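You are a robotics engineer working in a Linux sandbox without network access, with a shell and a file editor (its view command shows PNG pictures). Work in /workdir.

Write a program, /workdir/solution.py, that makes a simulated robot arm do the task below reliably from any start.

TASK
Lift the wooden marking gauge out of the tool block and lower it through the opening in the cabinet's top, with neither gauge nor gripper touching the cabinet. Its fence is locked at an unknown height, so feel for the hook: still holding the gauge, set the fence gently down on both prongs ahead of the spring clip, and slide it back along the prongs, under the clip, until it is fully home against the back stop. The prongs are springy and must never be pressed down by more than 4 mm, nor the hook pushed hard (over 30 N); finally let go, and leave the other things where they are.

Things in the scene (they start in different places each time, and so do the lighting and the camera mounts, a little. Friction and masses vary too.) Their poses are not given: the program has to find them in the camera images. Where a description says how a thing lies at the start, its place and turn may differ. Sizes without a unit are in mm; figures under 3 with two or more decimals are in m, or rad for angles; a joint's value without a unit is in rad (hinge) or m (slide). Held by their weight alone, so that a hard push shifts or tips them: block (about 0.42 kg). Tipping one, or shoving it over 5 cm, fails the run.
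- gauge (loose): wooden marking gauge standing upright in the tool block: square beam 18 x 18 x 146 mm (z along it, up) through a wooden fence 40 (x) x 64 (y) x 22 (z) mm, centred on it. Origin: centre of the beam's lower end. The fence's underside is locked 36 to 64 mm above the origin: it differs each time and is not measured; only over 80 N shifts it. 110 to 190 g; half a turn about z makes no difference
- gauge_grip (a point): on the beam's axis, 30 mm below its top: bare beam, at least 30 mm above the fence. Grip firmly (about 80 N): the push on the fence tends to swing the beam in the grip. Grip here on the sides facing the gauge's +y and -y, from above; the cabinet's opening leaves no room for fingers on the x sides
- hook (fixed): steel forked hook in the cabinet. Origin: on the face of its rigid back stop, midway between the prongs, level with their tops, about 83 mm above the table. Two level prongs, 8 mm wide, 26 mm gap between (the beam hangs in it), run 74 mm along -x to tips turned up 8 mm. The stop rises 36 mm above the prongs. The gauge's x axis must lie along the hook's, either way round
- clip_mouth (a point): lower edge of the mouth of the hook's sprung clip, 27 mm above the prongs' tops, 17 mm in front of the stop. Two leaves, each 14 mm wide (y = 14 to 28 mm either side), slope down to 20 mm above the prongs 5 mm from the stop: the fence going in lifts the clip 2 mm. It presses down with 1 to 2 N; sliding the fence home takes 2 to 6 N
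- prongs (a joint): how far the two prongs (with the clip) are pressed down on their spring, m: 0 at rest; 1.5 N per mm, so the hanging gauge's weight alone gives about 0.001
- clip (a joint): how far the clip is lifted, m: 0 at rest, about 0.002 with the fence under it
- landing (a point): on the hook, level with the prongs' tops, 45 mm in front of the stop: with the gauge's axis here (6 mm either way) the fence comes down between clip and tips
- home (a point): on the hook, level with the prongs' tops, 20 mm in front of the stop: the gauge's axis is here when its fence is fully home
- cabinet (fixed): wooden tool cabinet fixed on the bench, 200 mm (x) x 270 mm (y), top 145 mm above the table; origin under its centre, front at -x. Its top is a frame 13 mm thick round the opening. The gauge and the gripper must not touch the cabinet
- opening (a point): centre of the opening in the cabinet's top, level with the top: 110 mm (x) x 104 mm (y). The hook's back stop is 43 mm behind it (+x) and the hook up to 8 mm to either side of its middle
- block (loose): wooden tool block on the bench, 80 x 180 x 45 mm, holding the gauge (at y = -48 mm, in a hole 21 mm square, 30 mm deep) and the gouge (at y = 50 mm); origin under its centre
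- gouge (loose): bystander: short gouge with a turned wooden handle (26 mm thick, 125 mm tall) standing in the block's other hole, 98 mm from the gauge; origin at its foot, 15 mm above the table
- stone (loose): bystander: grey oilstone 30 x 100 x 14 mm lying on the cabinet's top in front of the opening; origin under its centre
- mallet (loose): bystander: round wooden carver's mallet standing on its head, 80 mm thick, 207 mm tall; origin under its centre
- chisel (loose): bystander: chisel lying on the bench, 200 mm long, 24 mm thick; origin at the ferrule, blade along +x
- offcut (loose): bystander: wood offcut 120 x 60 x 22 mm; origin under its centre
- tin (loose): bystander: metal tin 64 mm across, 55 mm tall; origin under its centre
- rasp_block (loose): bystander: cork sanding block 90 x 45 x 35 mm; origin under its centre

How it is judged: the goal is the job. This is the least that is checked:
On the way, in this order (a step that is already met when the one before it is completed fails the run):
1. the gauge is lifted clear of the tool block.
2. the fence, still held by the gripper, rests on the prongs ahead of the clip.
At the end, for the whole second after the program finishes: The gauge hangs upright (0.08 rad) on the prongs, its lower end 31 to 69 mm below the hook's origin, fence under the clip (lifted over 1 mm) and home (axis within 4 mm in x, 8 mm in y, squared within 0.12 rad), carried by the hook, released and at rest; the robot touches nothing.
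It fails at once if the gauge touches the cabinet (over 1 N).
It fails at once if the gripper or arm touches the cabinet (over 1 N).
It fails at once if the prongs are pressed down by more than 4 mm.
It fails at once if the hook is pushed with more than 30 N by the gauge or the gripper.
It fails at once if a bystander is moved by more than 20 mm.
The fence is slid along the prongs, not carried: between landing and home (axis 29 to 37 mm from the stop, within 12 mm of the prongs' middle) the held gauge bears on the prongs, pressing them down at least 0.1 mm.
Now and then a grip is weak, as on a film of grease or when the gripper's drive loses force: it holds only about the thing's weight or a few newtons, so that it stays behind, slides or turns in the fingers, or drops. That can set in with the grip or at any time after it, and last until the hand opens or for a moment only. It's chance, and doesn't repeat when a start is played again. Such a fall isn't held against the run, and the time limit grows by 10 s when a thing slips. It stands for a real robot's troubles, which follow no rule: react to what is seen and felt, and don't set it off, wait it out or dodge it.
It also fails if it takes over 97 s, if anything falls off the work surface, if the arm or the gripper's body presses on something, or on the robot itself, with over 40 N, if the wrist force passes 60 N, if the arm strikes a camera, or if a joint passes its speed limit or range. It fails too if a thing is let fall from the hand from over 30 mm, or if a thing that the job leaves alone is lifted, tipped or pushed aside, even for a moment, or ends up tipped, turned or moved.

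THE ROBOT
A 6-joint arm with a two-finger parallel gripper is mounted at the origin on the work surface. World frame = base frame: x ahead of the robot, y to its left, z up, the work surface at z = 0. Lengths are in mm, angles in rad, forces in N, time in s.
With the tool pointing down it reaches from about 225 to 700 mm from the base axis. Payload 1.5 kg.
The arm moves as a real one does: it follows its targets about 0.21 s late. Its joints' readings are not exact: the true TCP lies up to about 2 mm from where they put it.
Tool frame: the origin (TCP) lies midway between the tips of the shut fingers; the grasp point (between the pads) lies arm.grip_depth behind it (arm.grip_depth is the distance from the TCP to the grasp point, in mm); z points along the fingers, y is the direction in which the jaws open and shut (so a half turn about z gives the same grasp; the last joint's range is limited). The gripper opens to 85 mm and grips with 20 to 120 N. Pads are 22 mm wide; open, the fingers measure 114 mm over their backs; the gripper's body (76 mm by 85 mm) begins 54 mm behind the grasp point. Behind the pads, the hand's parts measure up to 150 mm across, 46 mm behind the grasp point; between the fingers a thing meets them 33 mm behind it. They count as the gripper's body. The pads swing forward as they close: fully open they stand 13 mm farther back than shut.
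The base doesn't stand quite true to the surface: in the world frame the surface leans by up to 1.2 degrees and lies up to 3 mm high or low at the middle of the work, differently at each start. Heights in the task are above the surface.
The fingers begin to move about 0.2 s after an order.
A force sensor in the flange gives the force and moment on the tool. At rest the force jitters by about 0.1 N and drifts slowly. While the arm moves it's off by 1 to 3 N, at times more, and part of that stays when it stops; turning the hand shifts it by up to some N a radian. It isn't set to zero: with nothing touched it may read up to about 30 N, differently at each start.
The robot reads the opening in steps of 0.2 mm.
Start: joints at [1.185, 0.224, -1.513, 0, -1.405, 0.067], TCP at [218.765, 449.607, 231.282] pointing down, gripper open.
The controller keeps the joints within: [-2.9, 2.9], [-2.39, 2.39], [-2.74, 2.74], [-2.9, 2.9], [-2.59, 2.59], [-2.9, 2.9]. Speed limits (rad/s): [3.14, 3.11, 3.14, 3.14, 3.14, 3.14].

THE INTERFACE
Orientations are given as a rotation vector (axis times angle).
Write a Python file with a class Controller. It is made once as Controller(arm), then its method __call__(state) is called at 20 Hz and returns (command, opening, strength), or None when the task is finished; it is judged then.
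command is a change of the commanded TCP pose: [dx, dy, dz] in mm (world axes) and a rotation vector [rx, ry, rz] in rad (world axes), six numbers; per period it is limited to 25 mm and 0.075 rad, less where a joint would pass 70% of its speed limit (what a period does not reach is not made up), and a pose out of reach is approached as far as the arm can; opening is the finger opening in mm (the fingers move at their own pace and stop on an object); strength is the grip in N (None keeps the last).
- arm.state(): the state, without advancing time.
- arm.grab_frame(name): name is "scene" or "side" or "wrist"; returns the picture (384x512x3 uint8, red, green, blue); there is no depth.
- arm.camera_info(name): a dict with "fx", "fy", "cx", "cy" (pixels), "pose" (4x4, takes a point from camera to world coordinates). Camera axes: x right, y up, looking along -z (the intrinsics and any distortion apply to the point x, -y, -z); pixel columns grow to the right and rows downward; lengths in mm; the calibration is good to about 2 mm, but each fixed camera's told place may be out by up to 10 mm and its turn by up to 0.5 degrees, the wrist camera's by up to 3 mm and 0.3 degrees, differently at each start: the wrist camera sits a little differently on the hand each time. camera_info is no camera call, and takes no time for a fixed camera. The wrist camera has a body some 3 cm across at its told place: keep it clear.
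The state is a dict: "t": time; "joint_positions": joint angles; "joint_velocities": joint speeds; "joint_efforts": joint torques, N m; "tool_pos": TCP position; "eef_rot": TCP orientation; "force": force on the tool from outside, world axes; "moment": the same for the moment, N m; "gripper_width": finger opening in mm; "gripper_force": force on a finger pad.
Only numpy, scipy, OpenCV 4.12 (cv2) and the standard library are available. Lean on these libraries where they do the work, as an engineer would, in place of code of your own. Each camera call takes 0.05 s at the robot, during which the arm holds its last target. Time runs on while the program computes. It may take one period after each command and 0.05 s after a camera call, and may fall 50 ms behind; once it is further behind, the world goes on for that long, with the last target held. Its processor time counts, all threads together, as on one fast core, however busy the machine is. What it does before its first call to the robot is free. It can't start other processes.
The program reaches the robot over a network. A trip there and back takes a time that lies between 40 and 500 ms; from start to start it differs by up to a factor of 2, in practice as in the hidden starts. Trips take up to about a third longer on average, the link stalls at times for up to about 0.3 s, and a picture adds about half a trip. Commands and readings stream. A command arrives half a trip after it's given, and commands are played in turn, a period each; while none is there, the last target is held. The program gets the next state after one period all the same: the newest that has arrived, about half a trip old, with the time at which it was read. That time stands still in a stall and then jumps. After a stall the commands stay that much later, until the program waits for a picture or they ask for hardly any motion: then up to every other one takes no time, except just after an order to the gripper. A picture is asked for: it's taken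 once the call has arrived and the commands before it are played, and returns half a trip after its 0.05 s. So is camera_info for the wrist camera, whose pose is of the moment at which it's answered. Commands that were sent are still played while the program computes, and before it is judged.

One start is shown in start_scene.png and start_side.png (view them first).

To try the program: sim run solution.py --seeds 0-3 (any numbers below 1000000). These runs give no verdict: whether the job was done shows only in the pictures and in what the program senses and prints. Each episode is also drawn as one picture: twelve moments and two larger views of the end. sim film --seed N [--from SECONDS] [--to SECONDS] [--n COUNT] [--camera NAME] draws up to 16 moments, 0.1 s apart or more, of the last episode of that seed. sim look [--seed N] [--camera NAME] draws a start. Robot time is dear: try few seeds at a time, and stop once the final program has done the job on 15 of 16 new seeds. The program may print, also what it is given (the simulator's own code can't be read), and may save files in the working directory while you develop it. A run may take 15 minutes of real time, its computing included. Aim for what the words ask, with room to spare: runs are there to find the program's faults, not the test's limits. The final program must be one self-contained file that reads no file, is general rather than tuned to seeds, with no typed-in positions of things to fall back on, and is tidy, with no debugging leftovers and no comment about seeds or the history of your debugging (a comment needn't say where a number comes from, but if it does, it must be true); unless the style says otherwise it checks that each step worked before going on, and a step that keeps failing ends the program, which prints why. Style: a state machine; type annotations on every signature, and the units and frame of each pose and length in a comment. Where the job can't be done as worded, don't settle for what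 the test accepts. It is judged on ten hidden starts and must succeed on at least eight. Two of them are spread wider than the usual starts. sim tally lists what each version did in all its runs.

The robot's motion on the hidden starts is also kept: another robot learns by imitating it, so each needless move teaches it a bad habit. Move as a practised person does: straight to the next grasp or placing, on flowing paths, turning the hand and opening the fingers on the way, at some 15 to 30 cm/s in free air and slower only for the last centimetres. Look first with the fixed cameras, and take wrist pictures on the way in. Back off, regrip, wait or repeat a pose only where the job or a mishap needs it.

View /workdir/start_scene.png

View /workdir/start_side.png

```bash
cd /workdir; ls -la; sim --help; sim run --help; sim look --help; sim film --help; nproc; python3 -V
```

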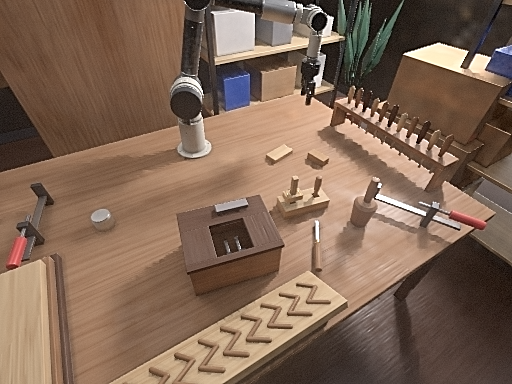

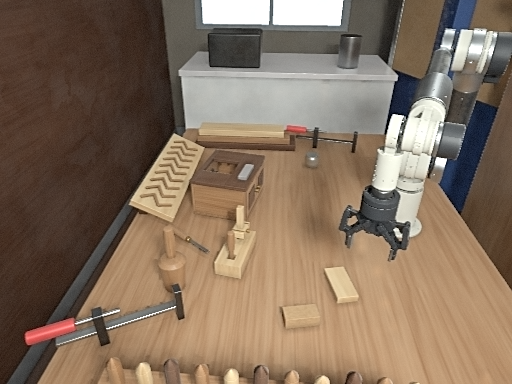

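```text
total 616
drwxr-xr-x  3 agent agent   4096 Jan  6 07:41 .
drwxr-xr-x 23 root  root    4096 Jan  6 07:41 ..
drwxr-xr-x  2 agent agent   4096 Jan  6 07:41 pics
-rw-r--r--  1 agent agent 331602 Jan  1  1970 start_scene.png
-rw-r--r--  1 agent agent 286546 Jan  1  1970 start_side.png
usage: sim [-h] {run,look,film,tally} ...

positional arguments:
  {run,look,film,tally}

options:
  -h, --help            show this help message and exit
usage: sim run [-h] [--seeds SEEDS] [--film] program

positional arguments:
  program

options:
  -h, --help     show this help message and exit
  --seeds SEEDS
  --film
usage: sim look [-h] [--seed SEED] [--camera CAMERA]

options:
  -h, --help       show this help message and exit
  --seed SEED
  --camera CAMERA
usage: sim film [-h] [--seed SEED] [--from START] [--to STOP] [--n N]
                [--camera CAMERA]

options:
  -h, --help       show this help message and exit
  --seed SEED
  --from START
  --to STOP
  --n N
  --camera CAMERA
4
Python 3.13.15
```

```bash
cd /workdir; ls pics; for s in 0 1 2; do sim look --seed $s; done; sim look --seed 0 --camera wrist; ls pics; python3 -c "import numpy,scipy,cv2;print(numpy.__version__,scipy.__version__,cv2.__version__)"; pip list 2>/dev/null
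```

```text
picture: /workdir/pics/look_1.png
picture: /workdir/pics/look_2.png
picture: /workdir/pics/look_3.png
picture: /workdir/pics/look_4.png
look_1.png
look_2.png
look_3.png
look_4.png
2.3.5 1.16.1 4.12.0
```

View /workdir/pics/look_1.png

View /workdir/pics/look_2.png

View /workdir/pics/look_3.png

View /workdir/pics/look_4.png

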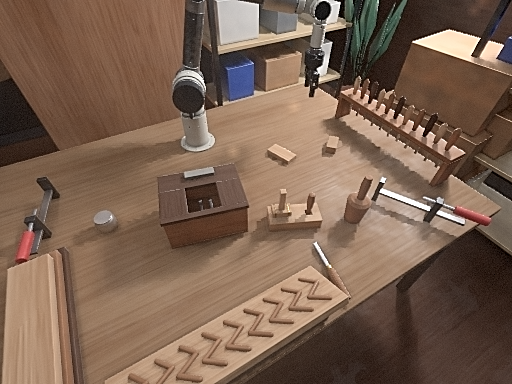

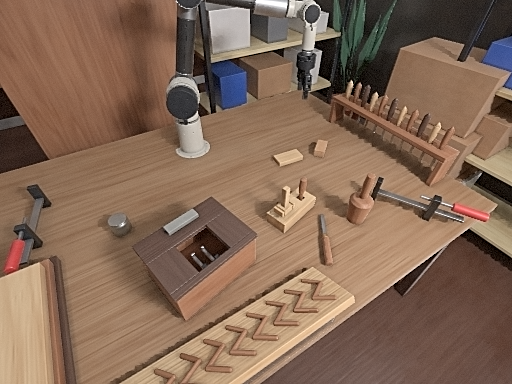

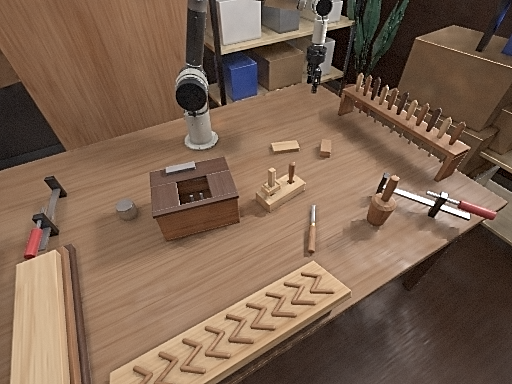

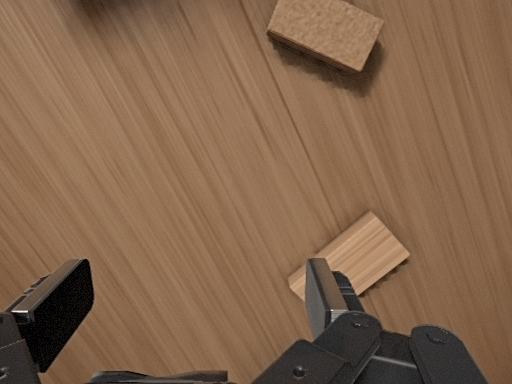

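```bash
cd /workdir; mkdir -p data dev; cat > dev/probe0.py <<'E'
import numpy as np, pickle, os, time
class Controller:
    def __init__(s, arm):
        s.arm=arm
    def __call__(s, st):
        a=s.arm; d={'st':st}
        for n in ('scene','side','wrist'):
            d[n]=a.grab_frame(n); d[n+'_i']=a.camera_info(n); print(n,a.state()['t'])
        k=len(os.listdir('/workdir/data'))
        pickle.dump(d,open(f'/workdir/data/s{k:02d}.pkl','wb'))
        if k==0:
            print(st, a.grip_depth, [x for x in dir(a) if x[0]!='_'])
            for n in ('scene','side','wrist'): print(d[n+'_i'])
        return None
E
time sim run dev/probe0.py --seeds 0-0; ls data
```

```text
seed 0: ran (2.66 s)
  peaks (forces smoothed over 0.04 s; joint_speed as a share of its limit): {'wrist_N': 0.02, 'joint_speed': 0.0}
  printed:
    scene 0.2667
    side 0.6667
    wrist 1.25
    {'t': 0.0, 'joint_positions': array([ 1.18459736e+00,  2.24362372e-01, -1.51386092e+00,  1.17224036e-04,
           -1.40459513e+00,  6.65859839e-02]), 'joint_velocities': array([ 0.00051232, -0.00028756, -0.00028106, -0.00022834, -0.00125169,
            0.00014195]), 'joint_efforts': array([-1.18435918e-02, -2.53302878e+01,  1.26476080e+01, -6.45773082e-01,
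           -3.64892851e-02,  2.15491518e-02]), 'tool_pos': array([218.63218525, 449.37210662, 230.71889012]), 'eef_rot': array([ 2.66287515e+00,  1.66576611e+00, -1.66678981e-03]), 'force': array([  6.61030888,  12.14729436, -20.31114003]), 'moment': array([ 0.28697503, -0.3747516 , -0.12971647]), 'gripper_force': 0.0, 'gripper_width': 85.4} 18.700000000000003 ['PlanningError', 'camera_info', 'grab_frame', 'grip_depth', 'state']
    {'fx': 276.0272190242246, 'fy': 276.0272190242246, 'cx': 255.3146612963594, 'cy': 191.41484776398556, 'pose': array([[ 4.97700221e-01, -6.28831814e-01,  5.97381820e-01,
             1.07023760e+03],
           [ 8.67237670e-01,  3.49747743e-01, -3.54366110e-01,
            -3.08241266e+02],
           [ 1.39037405e-02,  6.94440109e-01,  7.19416166e-01,
             8.02499058e+02],
           [ 0.00000000e+00,  0.00000000e+00,  0.00000000e+00,
             1.00000000e+00]])}
    {'fx': 379.08958500500154, 'fy': 379.08958500500154, 'cx': 251.16680308585367, 'cy': 194.59896894651362, 'pose': array([[-9.96583651e-01,  5.90067652e-02, -5.77860495e-02,
             4.35883831e+02],
           [-8.01582692e-02, -5.22540370e-01,  8.48838155e-01,
             1.10237650e+03],
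           [ 1.98916500e-02,  8.50570258e-01,  5.25485070e-01,
             7.73134111e+02],
           [ 0.00000000e+00,  0.00000000e+00,  0.00000000e+00,
             1.00000000e+00]])}
    {'fx': 358.55366017430435, 'fy': 358.55366017430435, 'cx': 252.12861072712687, 'cy': 193.33274133194138, 'pose': array([[ 8.99002727e-01,  4.19844201e-01,  1.24599131e-01,
             2.70249214e+02],
           [-4.37942066e-01,  8.62444599e-01,  2.53763789e-01,
             5.02532379e+02],
           [-9.18592262e-04, -2.82701539e-01,  9.59207483e-01,
             3.71557114e+02],
           [ 0.00000000e+00,  0.00000000e+00,  0.00000000e+00,
             1.00000000e+00]])}
1 run
s00.pkl

real	0m3.960s
user	0m0.019s
sys	0m0.015s
```

```bash
cd /workdir; sim run dev/probe0.py --seeds 1-23 | grep -E "seed|scene|side" | paste - - - ; cat > dev/m0.py <<'E'
import pickle,cv2,numpy as np,glob
fs=sorted(glob.glob('data/s*.pkl'))
for nm,box in (('scene',(110,130,400,340)),('side',(130,120,340,310))):
  for p in range(2):
    ims=[]
    for f in fs[p*12:p*12+12]:
        d=pickle.load(open(f,'rb')); im=d[nm][box[1]:box[3],box[0]:box[2],::-1]
        ims.append(cv2.resize(im,None,fx=2,fy=2,interpolation=cv2.INTER_CUBIC))
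    n=3 if nm=='scene' else 4
    cv2.imwrite(f'pics/m_{nm}{p}.png',np.vstack([np.hstack(ims[i:i+n]) for i in range(0,12,n)]))
E
python3 dev/m0.py
```

View /workdir/pics/m_scene0.png

View /workdir/pics/m_side0.png

```text
seed 1: ran (2.32 s)	    scene 0.2	    side 0.4917
seed 2: ran (2.21 s)	    scene 0.175	    side 0.4417
seed 3: ran (2.88 s)	    scene 0.3083	    side 0.75
seed 4: ran (2.39 s)	    scene 0.2083	    side 0.525
seed 5: ran (2.87 s)	    scene 0.275	    side 0.7083
seed 6: ran (2.26 s)	    scene 0.2	    side 0.4667
seed 7: ran (2.85 s)	    scene 0.2833	    side 0.7083
seed 8: ran (2.4 s)	    scene 0.2083	    side 0.525
seed 9: ran (2.62 s)	    scene 0.2583	    side 0.6083
seed 10: ran (2.54 s)	    scene 0.225	    side 0.525
seed 11: ran (2.54 s)	    scene 0.2333	    side 0.5917
seed 12: ran (2.68 s)	    scene 0.2667	    side 0.625
seed 13: ran (2.49 s)	    scene 0.2333	    side 0.5833
seed 14: ran (2.29 s)	    scene 0.2083	    side 0.4917
seed 15: ran (2.88 s)	    scene 0.3167	    side 0.7833
seed 16: ran (2.62 s)	    scene 0.2417	    side 0.6083
seed 17: ran (2.28 s)	    scene 0.1917	    side 0.4917
seed 18: ran (2.37 s)	    scene 0.2333	    side 0.5167
seed 19: ran (2.84 s)	    scene 0.3333	    side 0.75
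seed 20: ran (2.31 s)	    scene 0.2083	    side 0.475
seed 21: ran (2.92 s)	    scene 0.3167	    side 0.7667
seed 22: ran (2.62 s)	    scene 0.25	    side 0.6083
seed 23: ran (2.29 s)	    scene 0.2083	    side 0.4667
```

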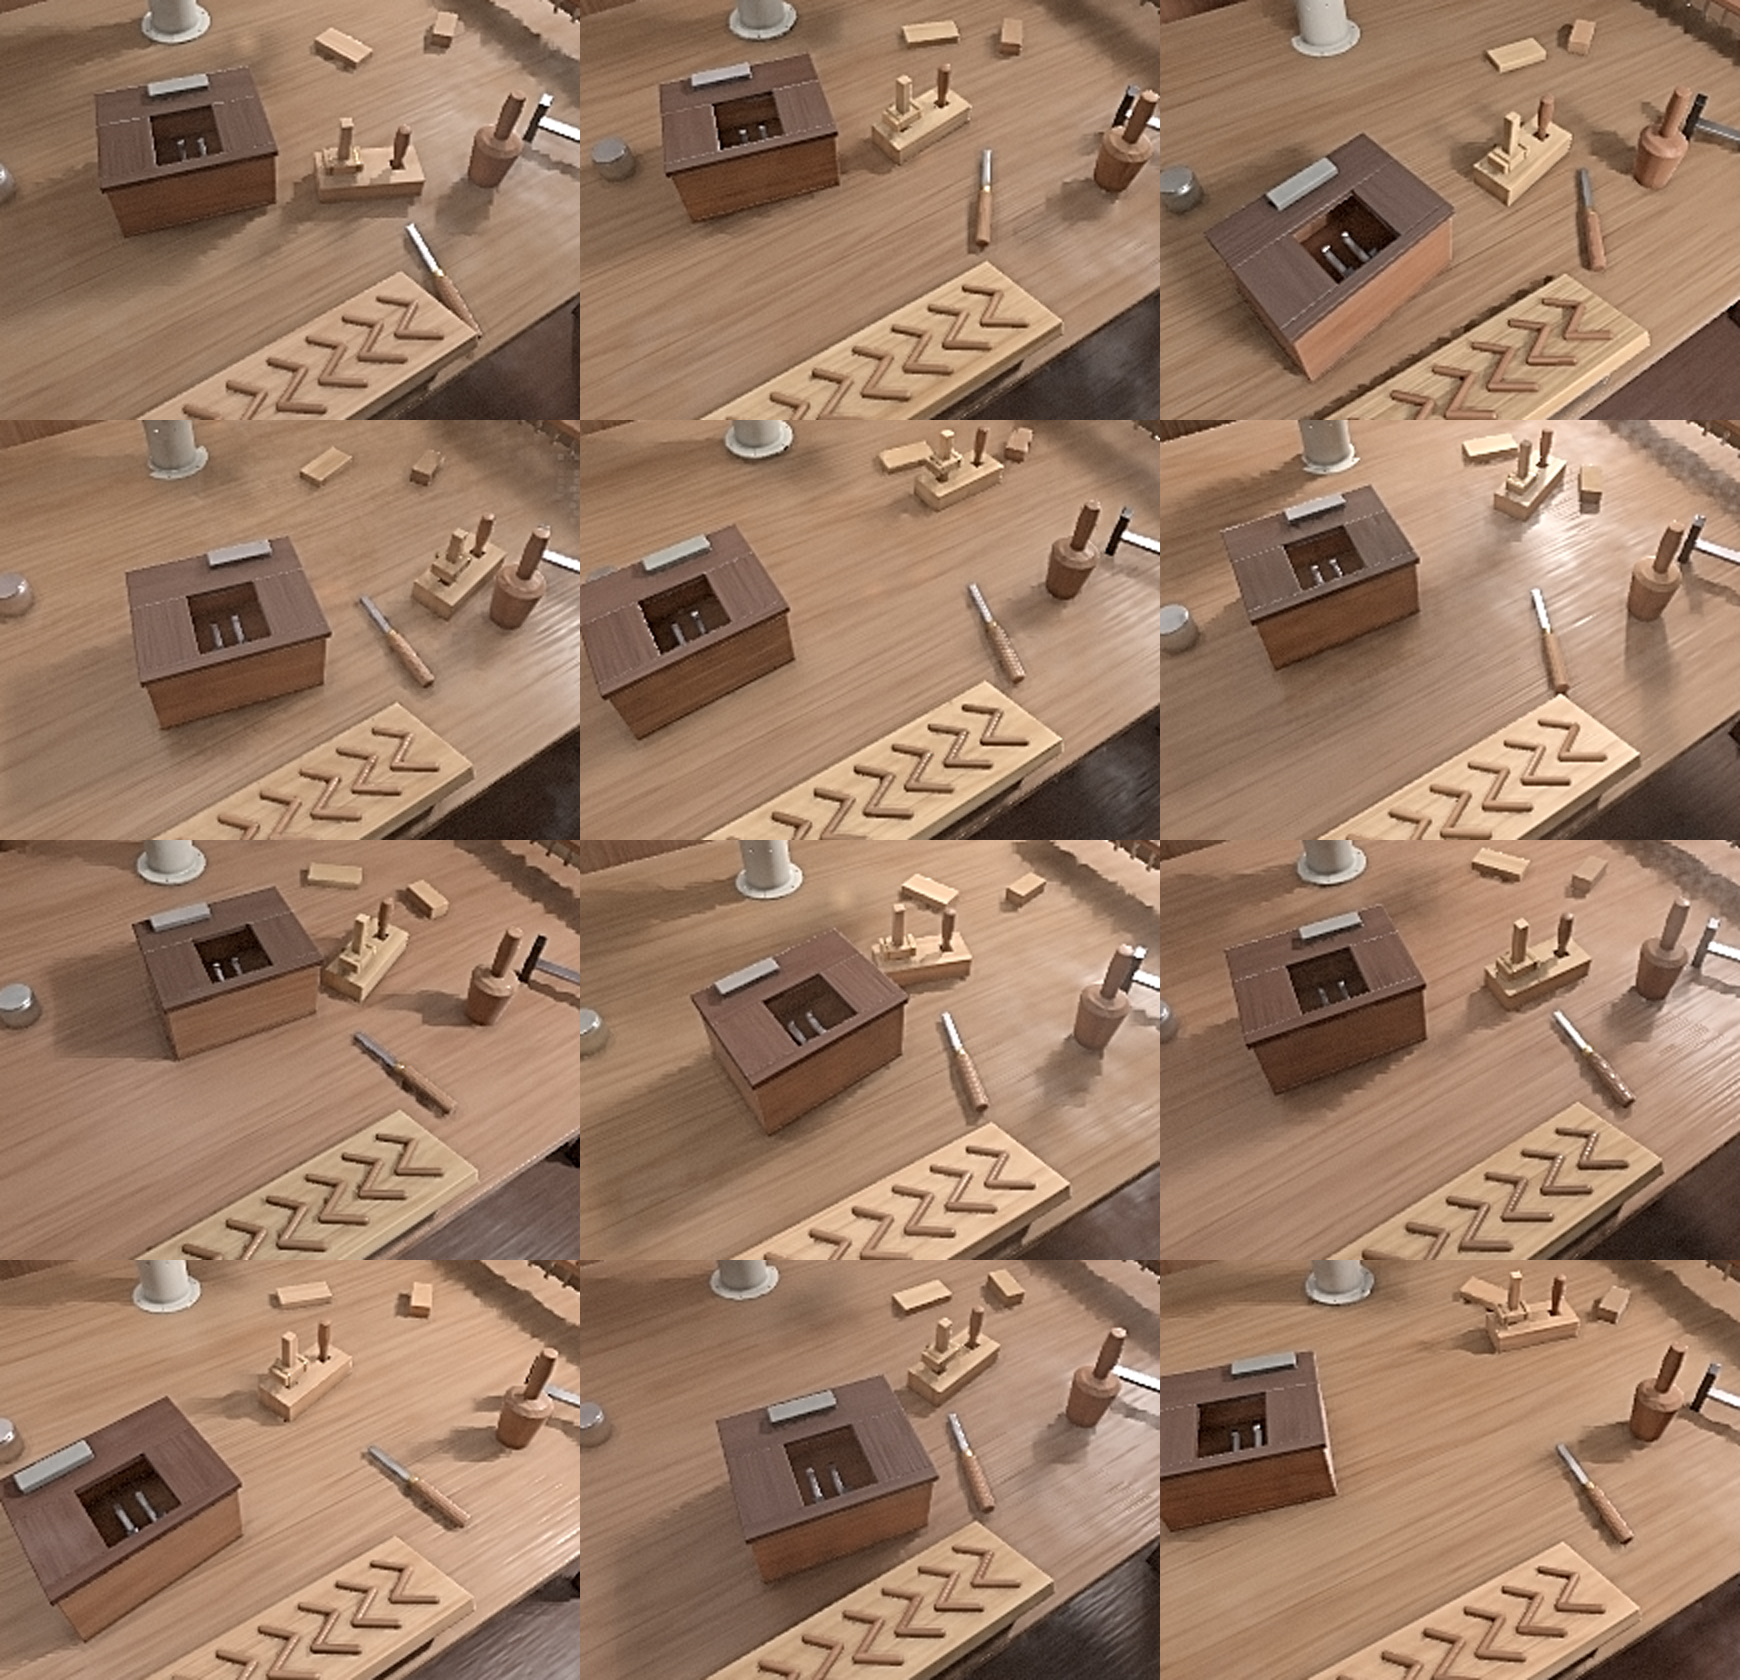

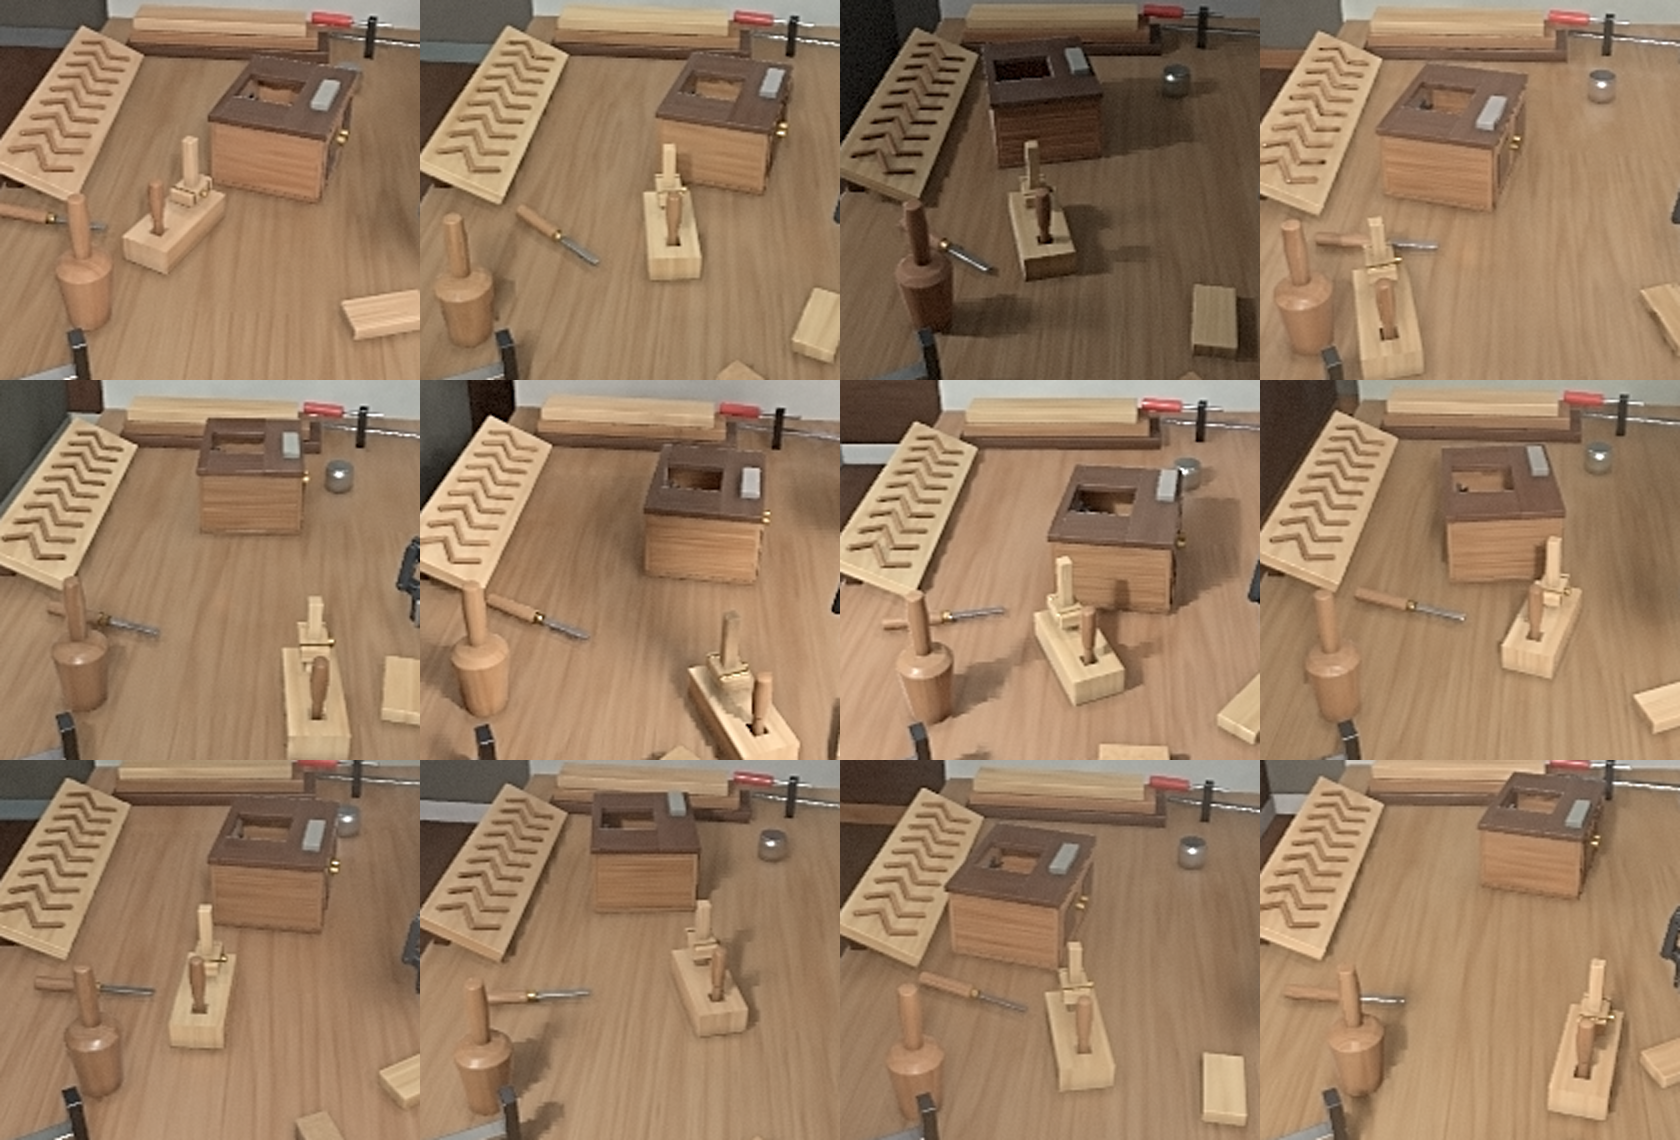

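```bash
cd /workdir; ls data | wc -l; cat > dev/rect.py <<'E'
import pickle,cv2,numpy as np,glob
fs=sorted(glob.glob('data/s*.pkl'))
def P(i):
    K=np.array([[i['fx'],0,i['cx']],[0,i['fy'],i['cy']],[0,0,1]])
    return K@np.diag([1,-1,-1])@np.linalg.inv(i['pose'])[:3]
out=[]
for f in fs[:3]:
  d=pickle.load(open(f,'rb')); row=[]
  for n in('scene','side'):
    H=P(d[n+'_i'])@np.array([[0,1,300],[1,0,-350],[0,0,145],[0,0,1.]])
    row.append(cv2.warpPerspective(d[n][...,::-1],H,(700,450),flags=cv2.WARP_INVERSE_MAP|cv2.INTER_CUBIC))
  out.append(np.hstack(row))
cv2.imwrite('pics/r.png',np.vstack(out))
E
python3 dev/rect.py
```

View /workdir/pics/r.png

```text
24
```

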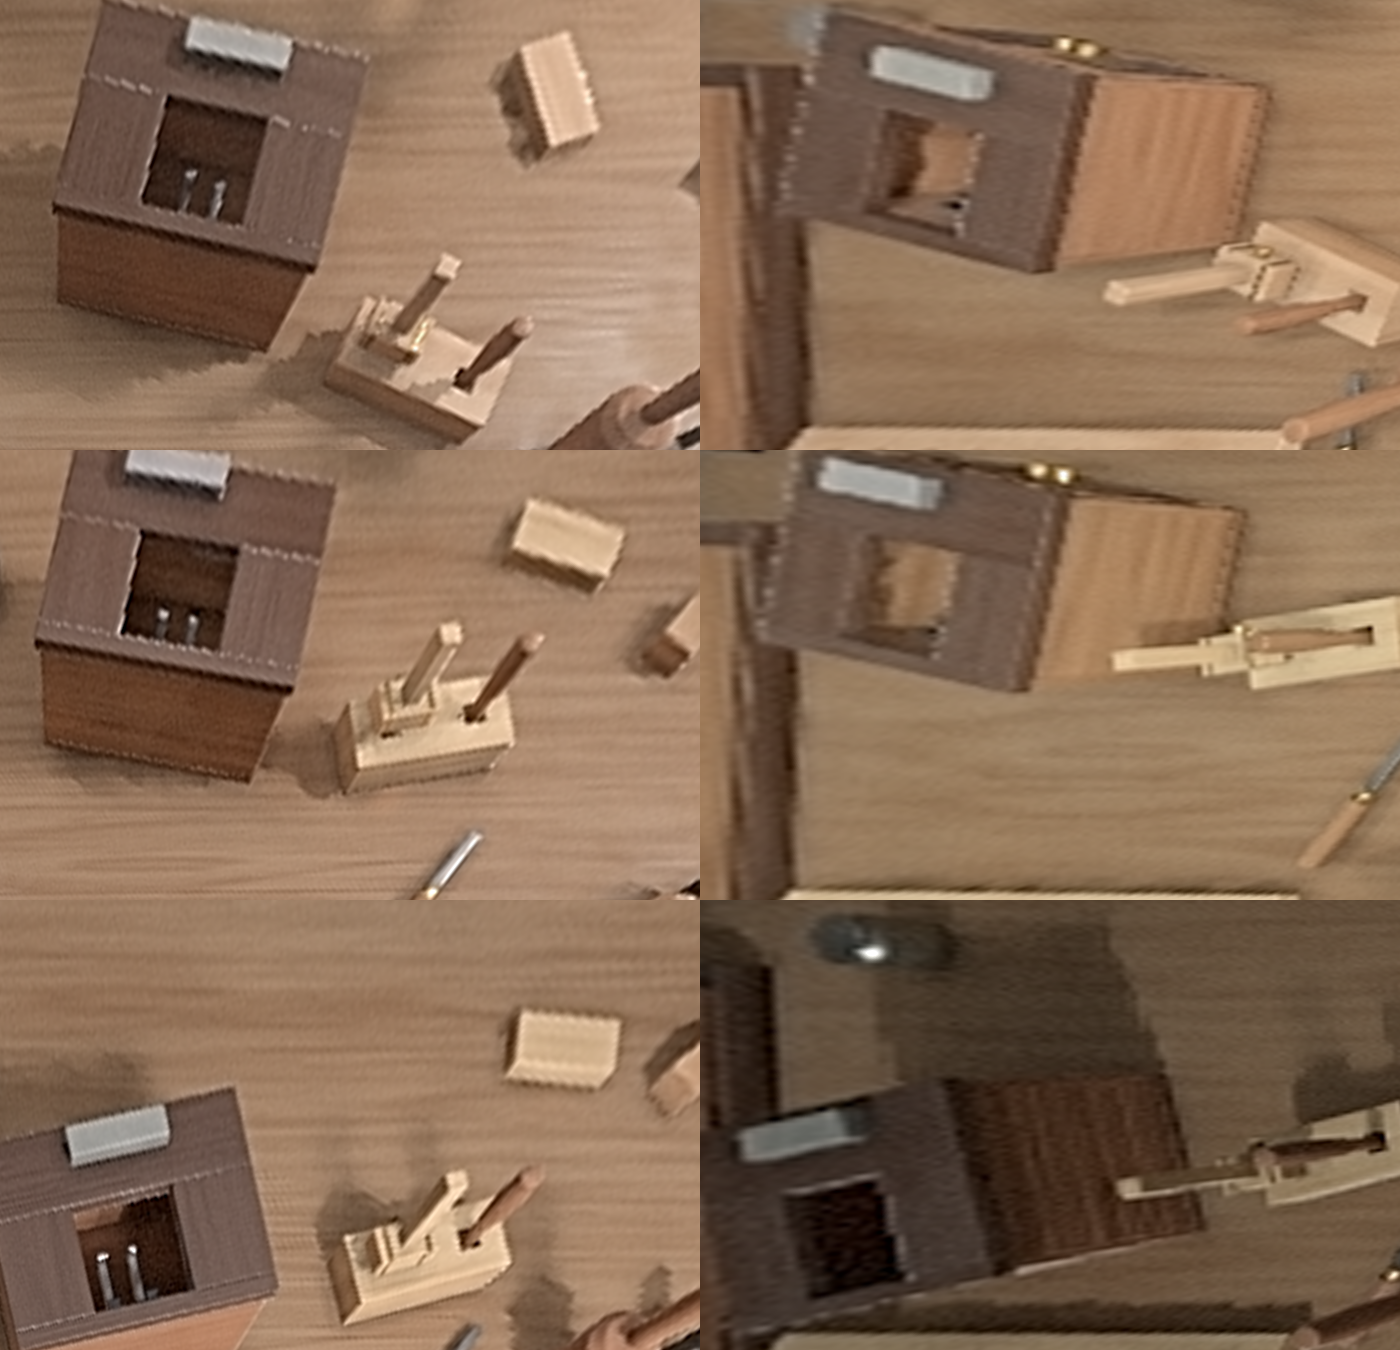

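```bash
cd /workdir; cat > dev/vis.py <<'E'
import numpy as np, cv2, pickle, glob, time
from scipy.spatial.transform import Rotation as Rot
cv2.setNumThreads(1)
BINS=12
class View:
    def __init__(s,img,info,pose=None):
        pose=info['pose'] if pose is None else pose
        K=np.array([[info['fx'],0,info['cx']],[0,info['fy'],info['cy']],[0,0,1]])
        s.P=K@np.diag([1.,-1,-1])@np.linalg.inv(pose)[:3]; s.eye=pose[:3,3]; s.img=img; s.f=info['fx']
        l=np.log(cv2.GaussianBlur(img.astype(np.float32),(0,0),0.8)+12)
        c=np.dstack([l.mean(2),2.0*(l[...,0]-l[...,1]),1.5*(l[...,1]-l[...,2])])
        s.c=c
        s.gx=cv2.Sobel(c,cv2.CV_32F,1,0,scale=1/8); s.gy=cv2.Sobel(c,cv2.CV_32F,0,1,scale=1/8)
        s.T=np.dstack([(s.gx**2).sum(2),(s.gx*s.gy).sum(2),(s.gy**2).sum(2)])
        s._m={}
    def proj(s,p):
        h=p@s.P[:,:3].T+s.P[:,3]; return h[...,:2]/h[...,2:]
    def maps(s,r):
        if r not in s._m:
            xx,xy,yy=cv2.split(s.T); m=np.zeros((BINS,)+xx.shape,np.float32)
            k=cv2.getStructuringElement(cv2.MORPH_ELLIPSE,(2*r+1,2*r+1))
            for b in range(BINS):
                a=np.pi*b/BINS; c,n=float(np.cos(a)),float(np.sin(a))
                along=np.sqrt(np.abs(xx*c*c+2*xy*c*n+yy*n*n)); across=np.sqrt(np.abs(xx*n*n-2*xy*c*n+yy*c*c))
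                e=np.maximum(across-1.5*along,0); e=e/(e+0.03)
                m[b]=cv2.GaussianBlur(cv2.dilate(e,k),(0,0),0.5*r+0.3)
            m-=m.mean(0)*0.5
            m[:,[0,-1],:]=0; m[:,:,[0,-1]]=0
            s._m[r]=m
        return s._m[r]
def box(x0,x1,y0,y1,z0,z1): return np.array([[x0,y0,z0],[x1,y1,z1]],float)
def rect(x0,x1,y0,y1,z):
    c=[(x0,y0,z),(x1,y0,z),(x1,y1,z),(x0,y1,z)]
    return [(c[i],c[(i+1)%4]) for i in range(4)]
def posts(x0,x1,y0,y1,z0,z1): return [((x,y,z0),(x,y,z1)) for x in(x0,x1) for y in(y0,y1)]
def edges(b):
    (x0,y0,z0),(x1,y1,z1)=b
    return rect(x0,x1,y0,y1,z0)+rect(x0,x1,y0,y1,z1)+posts(x0,x1,y0,y1,z0,z1)
def sample(segs,step):
    P=[];D=[]
    for a,b in np.array(segs,float):
        L=np.linalg.norm(b-a); n=max(1,round(L/step))
        P.append(a+(b-a)*((np.arange(n)+.5)/n)[:,None]); D.append(np.tile((b-a)/L,(n,1)))
    return np.vstack(P),np.vstack(D)
def visible(p,eye,solids):
    d=(eye-p)[:,None]+1e-9; B=np.array(solids)
    t0=(B[:,0]+.2-p[:,None])/d; t1=(B[:,1]-.2-p[:,None])/d
    near=np.minimum(t0,t1).max(2); far=np.maximum(t0,t1).min(2)
    return ~((near<far)&(far>0)&(near<1)).any(1)
def rz(a): c,s=np.cos(a),np.sin(a); return np.array([[c,-s,0],[s,c,0],[0,0,1]])
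def search(v,segs,solids,grid,yaws,step,r,mid):
    m=v.maps(r); H,W=m.shape[1:]; flat=m.ravel()
    p,d=sample(segs,step); base=(grid@v.P[:,:3].T+v.P[:,3]).T.astype(np.float32).copy()
    out=np.zeros((len(yaws),len(grid)),np.float32)
    u0,v0=base[0]/base[2],base[1]/base[2]
    for i,a in enumerate(yaws):
        R=rz(a); ok=visible(p,R.T@(v.eye-mid),solids)
        q=(p[ok]@R.T@v.P[:,:3].T).astype(np.float32); ax=np.abs(d[ok]).argmax(1)
        e=(v.P[:,:3]@R).astype(np.float32)
        bins=np.array([np.rint(np.arctan2(e[1,k]-v0*e[2,k],e[0,k]-u0*e[2,k])*BINS/np.pi).astype(np.int32)%BINS*(H*W) for k in range(3)])
        w=1/(base[2]+q[:,2:3])
        uu=np.clip((base[0]+q[:,0:1])*w+.5,0,W-1).astype(np.int32); vv=np.clip((base[1]+q[:,1:2])*w+.5,0,H-1).astype(np.int32)
        out[i]=flat[bins[ax]+vv*W+uu].mean(0)
    return out
def draw(v,segs,solids,pos,R,scale=3,im=None,col=(0,255,0)):
    if im is None: im=cv2.resize(v.img[...,::-1],None,fx=scale,fy=scale,interpolation=cv2.INTER_CUBIC)
    p,d=sample(segs,4); ok=visible(p,R.T@(v.eye-pos),solids)
    for u in v.proj(p[ok]@R.T+pos): 
        x,y=np.rint((u+.5)*scale-.5).astype(int); cv2.circle(im,(int(x),int(y)),0,col,-1)
    return im
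E
cat > dev/t1.py <<'E'
from vis import *
from scipy.ndimage import maximum_filter
top=box(-105,105,-135,135,132,145); body=box(-100,100,-130,130,0,132)
CAB=(rect(-105,105,-135,135,145)+rect(-30,80,-52,52,145)*2+rect(-100,100,-130,130,0)+posts(-100,100,-130,130,0,132),[top,body])
blk=box(-40,40,-90,90,0,45); beam=box(-9,9,-57,-39,45,161); gou=box(-10,10,40,60,70,140)
BLK=(edges(blk)+posts(-9,9,-57,-39,100,161)*2+posts(-9,9,41,59,70,135),[blk,beam,gou])
xs=np.arange(150,751,8.); ys=np.arange(-500,501,8.); X,Y=np.meshgrid(xs,ys,indexing='ij')
grid=np.c_[X.ravel(),Y.ravel(),0*X.ravel()]; yaws=np.radians(np.arange(-72,73,8.))
tiles={0:[],1:[]};res=[]
for f in sorted(glob.glob('../data/s*.pkl')):
    d=pickle.load(open(f,'rb')); t=time.process_time()
    vs=[View(d[n],d[n+'_i']) for n in('scene','side')]; ims=[None,None]; txt=f[-7:]; rr=[]
    for M,step in((CAB,45),(BLK,25)):
        S=[search(v,*M,grid,yaws,step,2,np.array([450,0,0.])).reshape(len(yaws),*X.shape) for v in vs]
        J=sum(maximum_filter(s,(1,3,3)) for s in S); i=np.unravel_index(J.argmax(),J.shape)
        far=np.hypot(X-X[i[1:]],Y-Y[i[1:]])>40
        txt+=f' | {X[i[1:]]:.0f} {Y[i[1:]]:.0f} {np.degrees(yaws[i[0]]):.0f} s={J.max():.2f} 2nd={J[:,far].max():.2f}'
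        rr.append((X[i[1:]],Y[i[1:]],yaws[i[0]]))
        for k,v in enumerate(vs): ims[k]=draw(v,*M,np.array([X[i[1:]],Y[i[1:]],0]),rz(yaws[i[0]]),1,ims[k])
    print(txt,round(time.process_time()-t,2)); res.append(rr)
    tiles[0].append(ims[0][100:320,80:400]); tiles[1].append(ims[1][110:330,80:400])
pickle.dump(res,open('coarse.pkl','wb'))
for k in(0,1): cv2.imwrite(f'../pics/c{k}.png',np.vstack([np.hstack(tiles[k][i:i+6]) for i in range(0,24,6)]))
E
cd dev; OMP_NUM_THREADS=1 python3 t1.py
```

View /workdir/pics/c0.png

```text
s00.pkl | 430 -132 -16 s=1.15 2nd=0.88 | 598 124 -24 s=1.02 2nd=0.83 0.32
s01.pkl | 406 -156 -16 s=1.10 2nd=0.82 | 494 132 8 s=1.08 2nd=0.86 0.3
s02.pkl | 614 -220 16 s=1.10 2nd=0.82 | 566 148 16 s=1.13 2nd=0.89 0.28
s03.pkl | 566 -116 -16 s=1.09 2nd=0.79 | 630 316 16 s=1.06 2nd=0.85 0.3
s04.pkl | 502 -316 0 s=1.07 2nd=0.78 | 374 308 0 s=1.00 2nd=0.84 0.27
s05.pkl | 422 -172 0 s=1.11 2nd=0.77 | 358 324 24 s=1.05 2nd=0.91 0.28
s06.pkl | 438 -52 -8 s=1.15 2nd=0.86 | 494 204 24 s=1.10 2nd=0.92 0.28
s07.pkl | 534 -140 8 s=1.12 2nd=0.78 | 438 148 -16 s=1.01 2nd=0.77 0.3
s08.pkl | 438 -172 -8 s=1.10 2nd=0.76 | 542 172 0 s=1.11 2nd=0.94 0.29
s09.pkl | 590 -260 8 s=1.02 2nd=0.81 | 430 132 16 s=0.96 2nd=0.79 0.31
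s10.pkl | 630 -92 -8 s=1.09 2nd=0.84 | 502 236 16 s=1.09 2nd=0.90 0.29
s11.pkl | 414 -308 -16 s=1.16 2nd=0.80 | 358 300 -8 s=1.07 2nd=0.88 0.3
s12.pkl | 534 -60 -8 s=1.18 2nd=0.87 | 446 276 -8 s=0.97 2nd=0.82 0.29
s13.pkl | 566 -60 -8 s=1.15 2nd=0.87 | 478 308 -8 s=1.01 2nd=0.83 0.29
s14.pkl | 518 -180 8 s=1.15 2nd=0.77 | 462 276 16 s=1.00 2nd=0.85 0.3
s15.pkl | 566 -188 -16 s=1.13 2nd=0.84 | 390 324 24 s=1.00 2nd=0.81 0.29
s16.pkl | 614 -132 0 s=1.15 2nd=0.84 | 550 212 8 s=1.02 2nd=0.85 0.31
s17.pkl | 574 -188 0 s=1.12 2nd=0.75 | 374 188 24 s=1.08 2nd=0.88 0.29
s18.pkl | 422 -268 -16 s=1.07 2nd=0.80 | 510 188 16 s=1.01 2nd=0.80 0.3
s19.pkl | 470 -324 0 s=1.12 2nd=0.85 | 614 148 -24 s=1.02 2nd=0.84 0.3
s20.pkl | 518 -140 -16 s=1.13 2nd=0.80 | 534 124 8 s=1.11 2nd=0.83 0.32
s21.pkl | 430 -140 -16 s=1.14 2nd=0.81 | 510 188 -16 s=1.04 2nd=0.87 0.29
s22.pkl | 454 -188 8 s=1.09 2nd=0.77 | 598 220 -8 s=1.04 2nd=0.77 0.31
s23.pkl | 534 -228 -8 s=1.10 2nd=0.82 | 534 180 0 s=1.08 2nd=0.85 0.28
```

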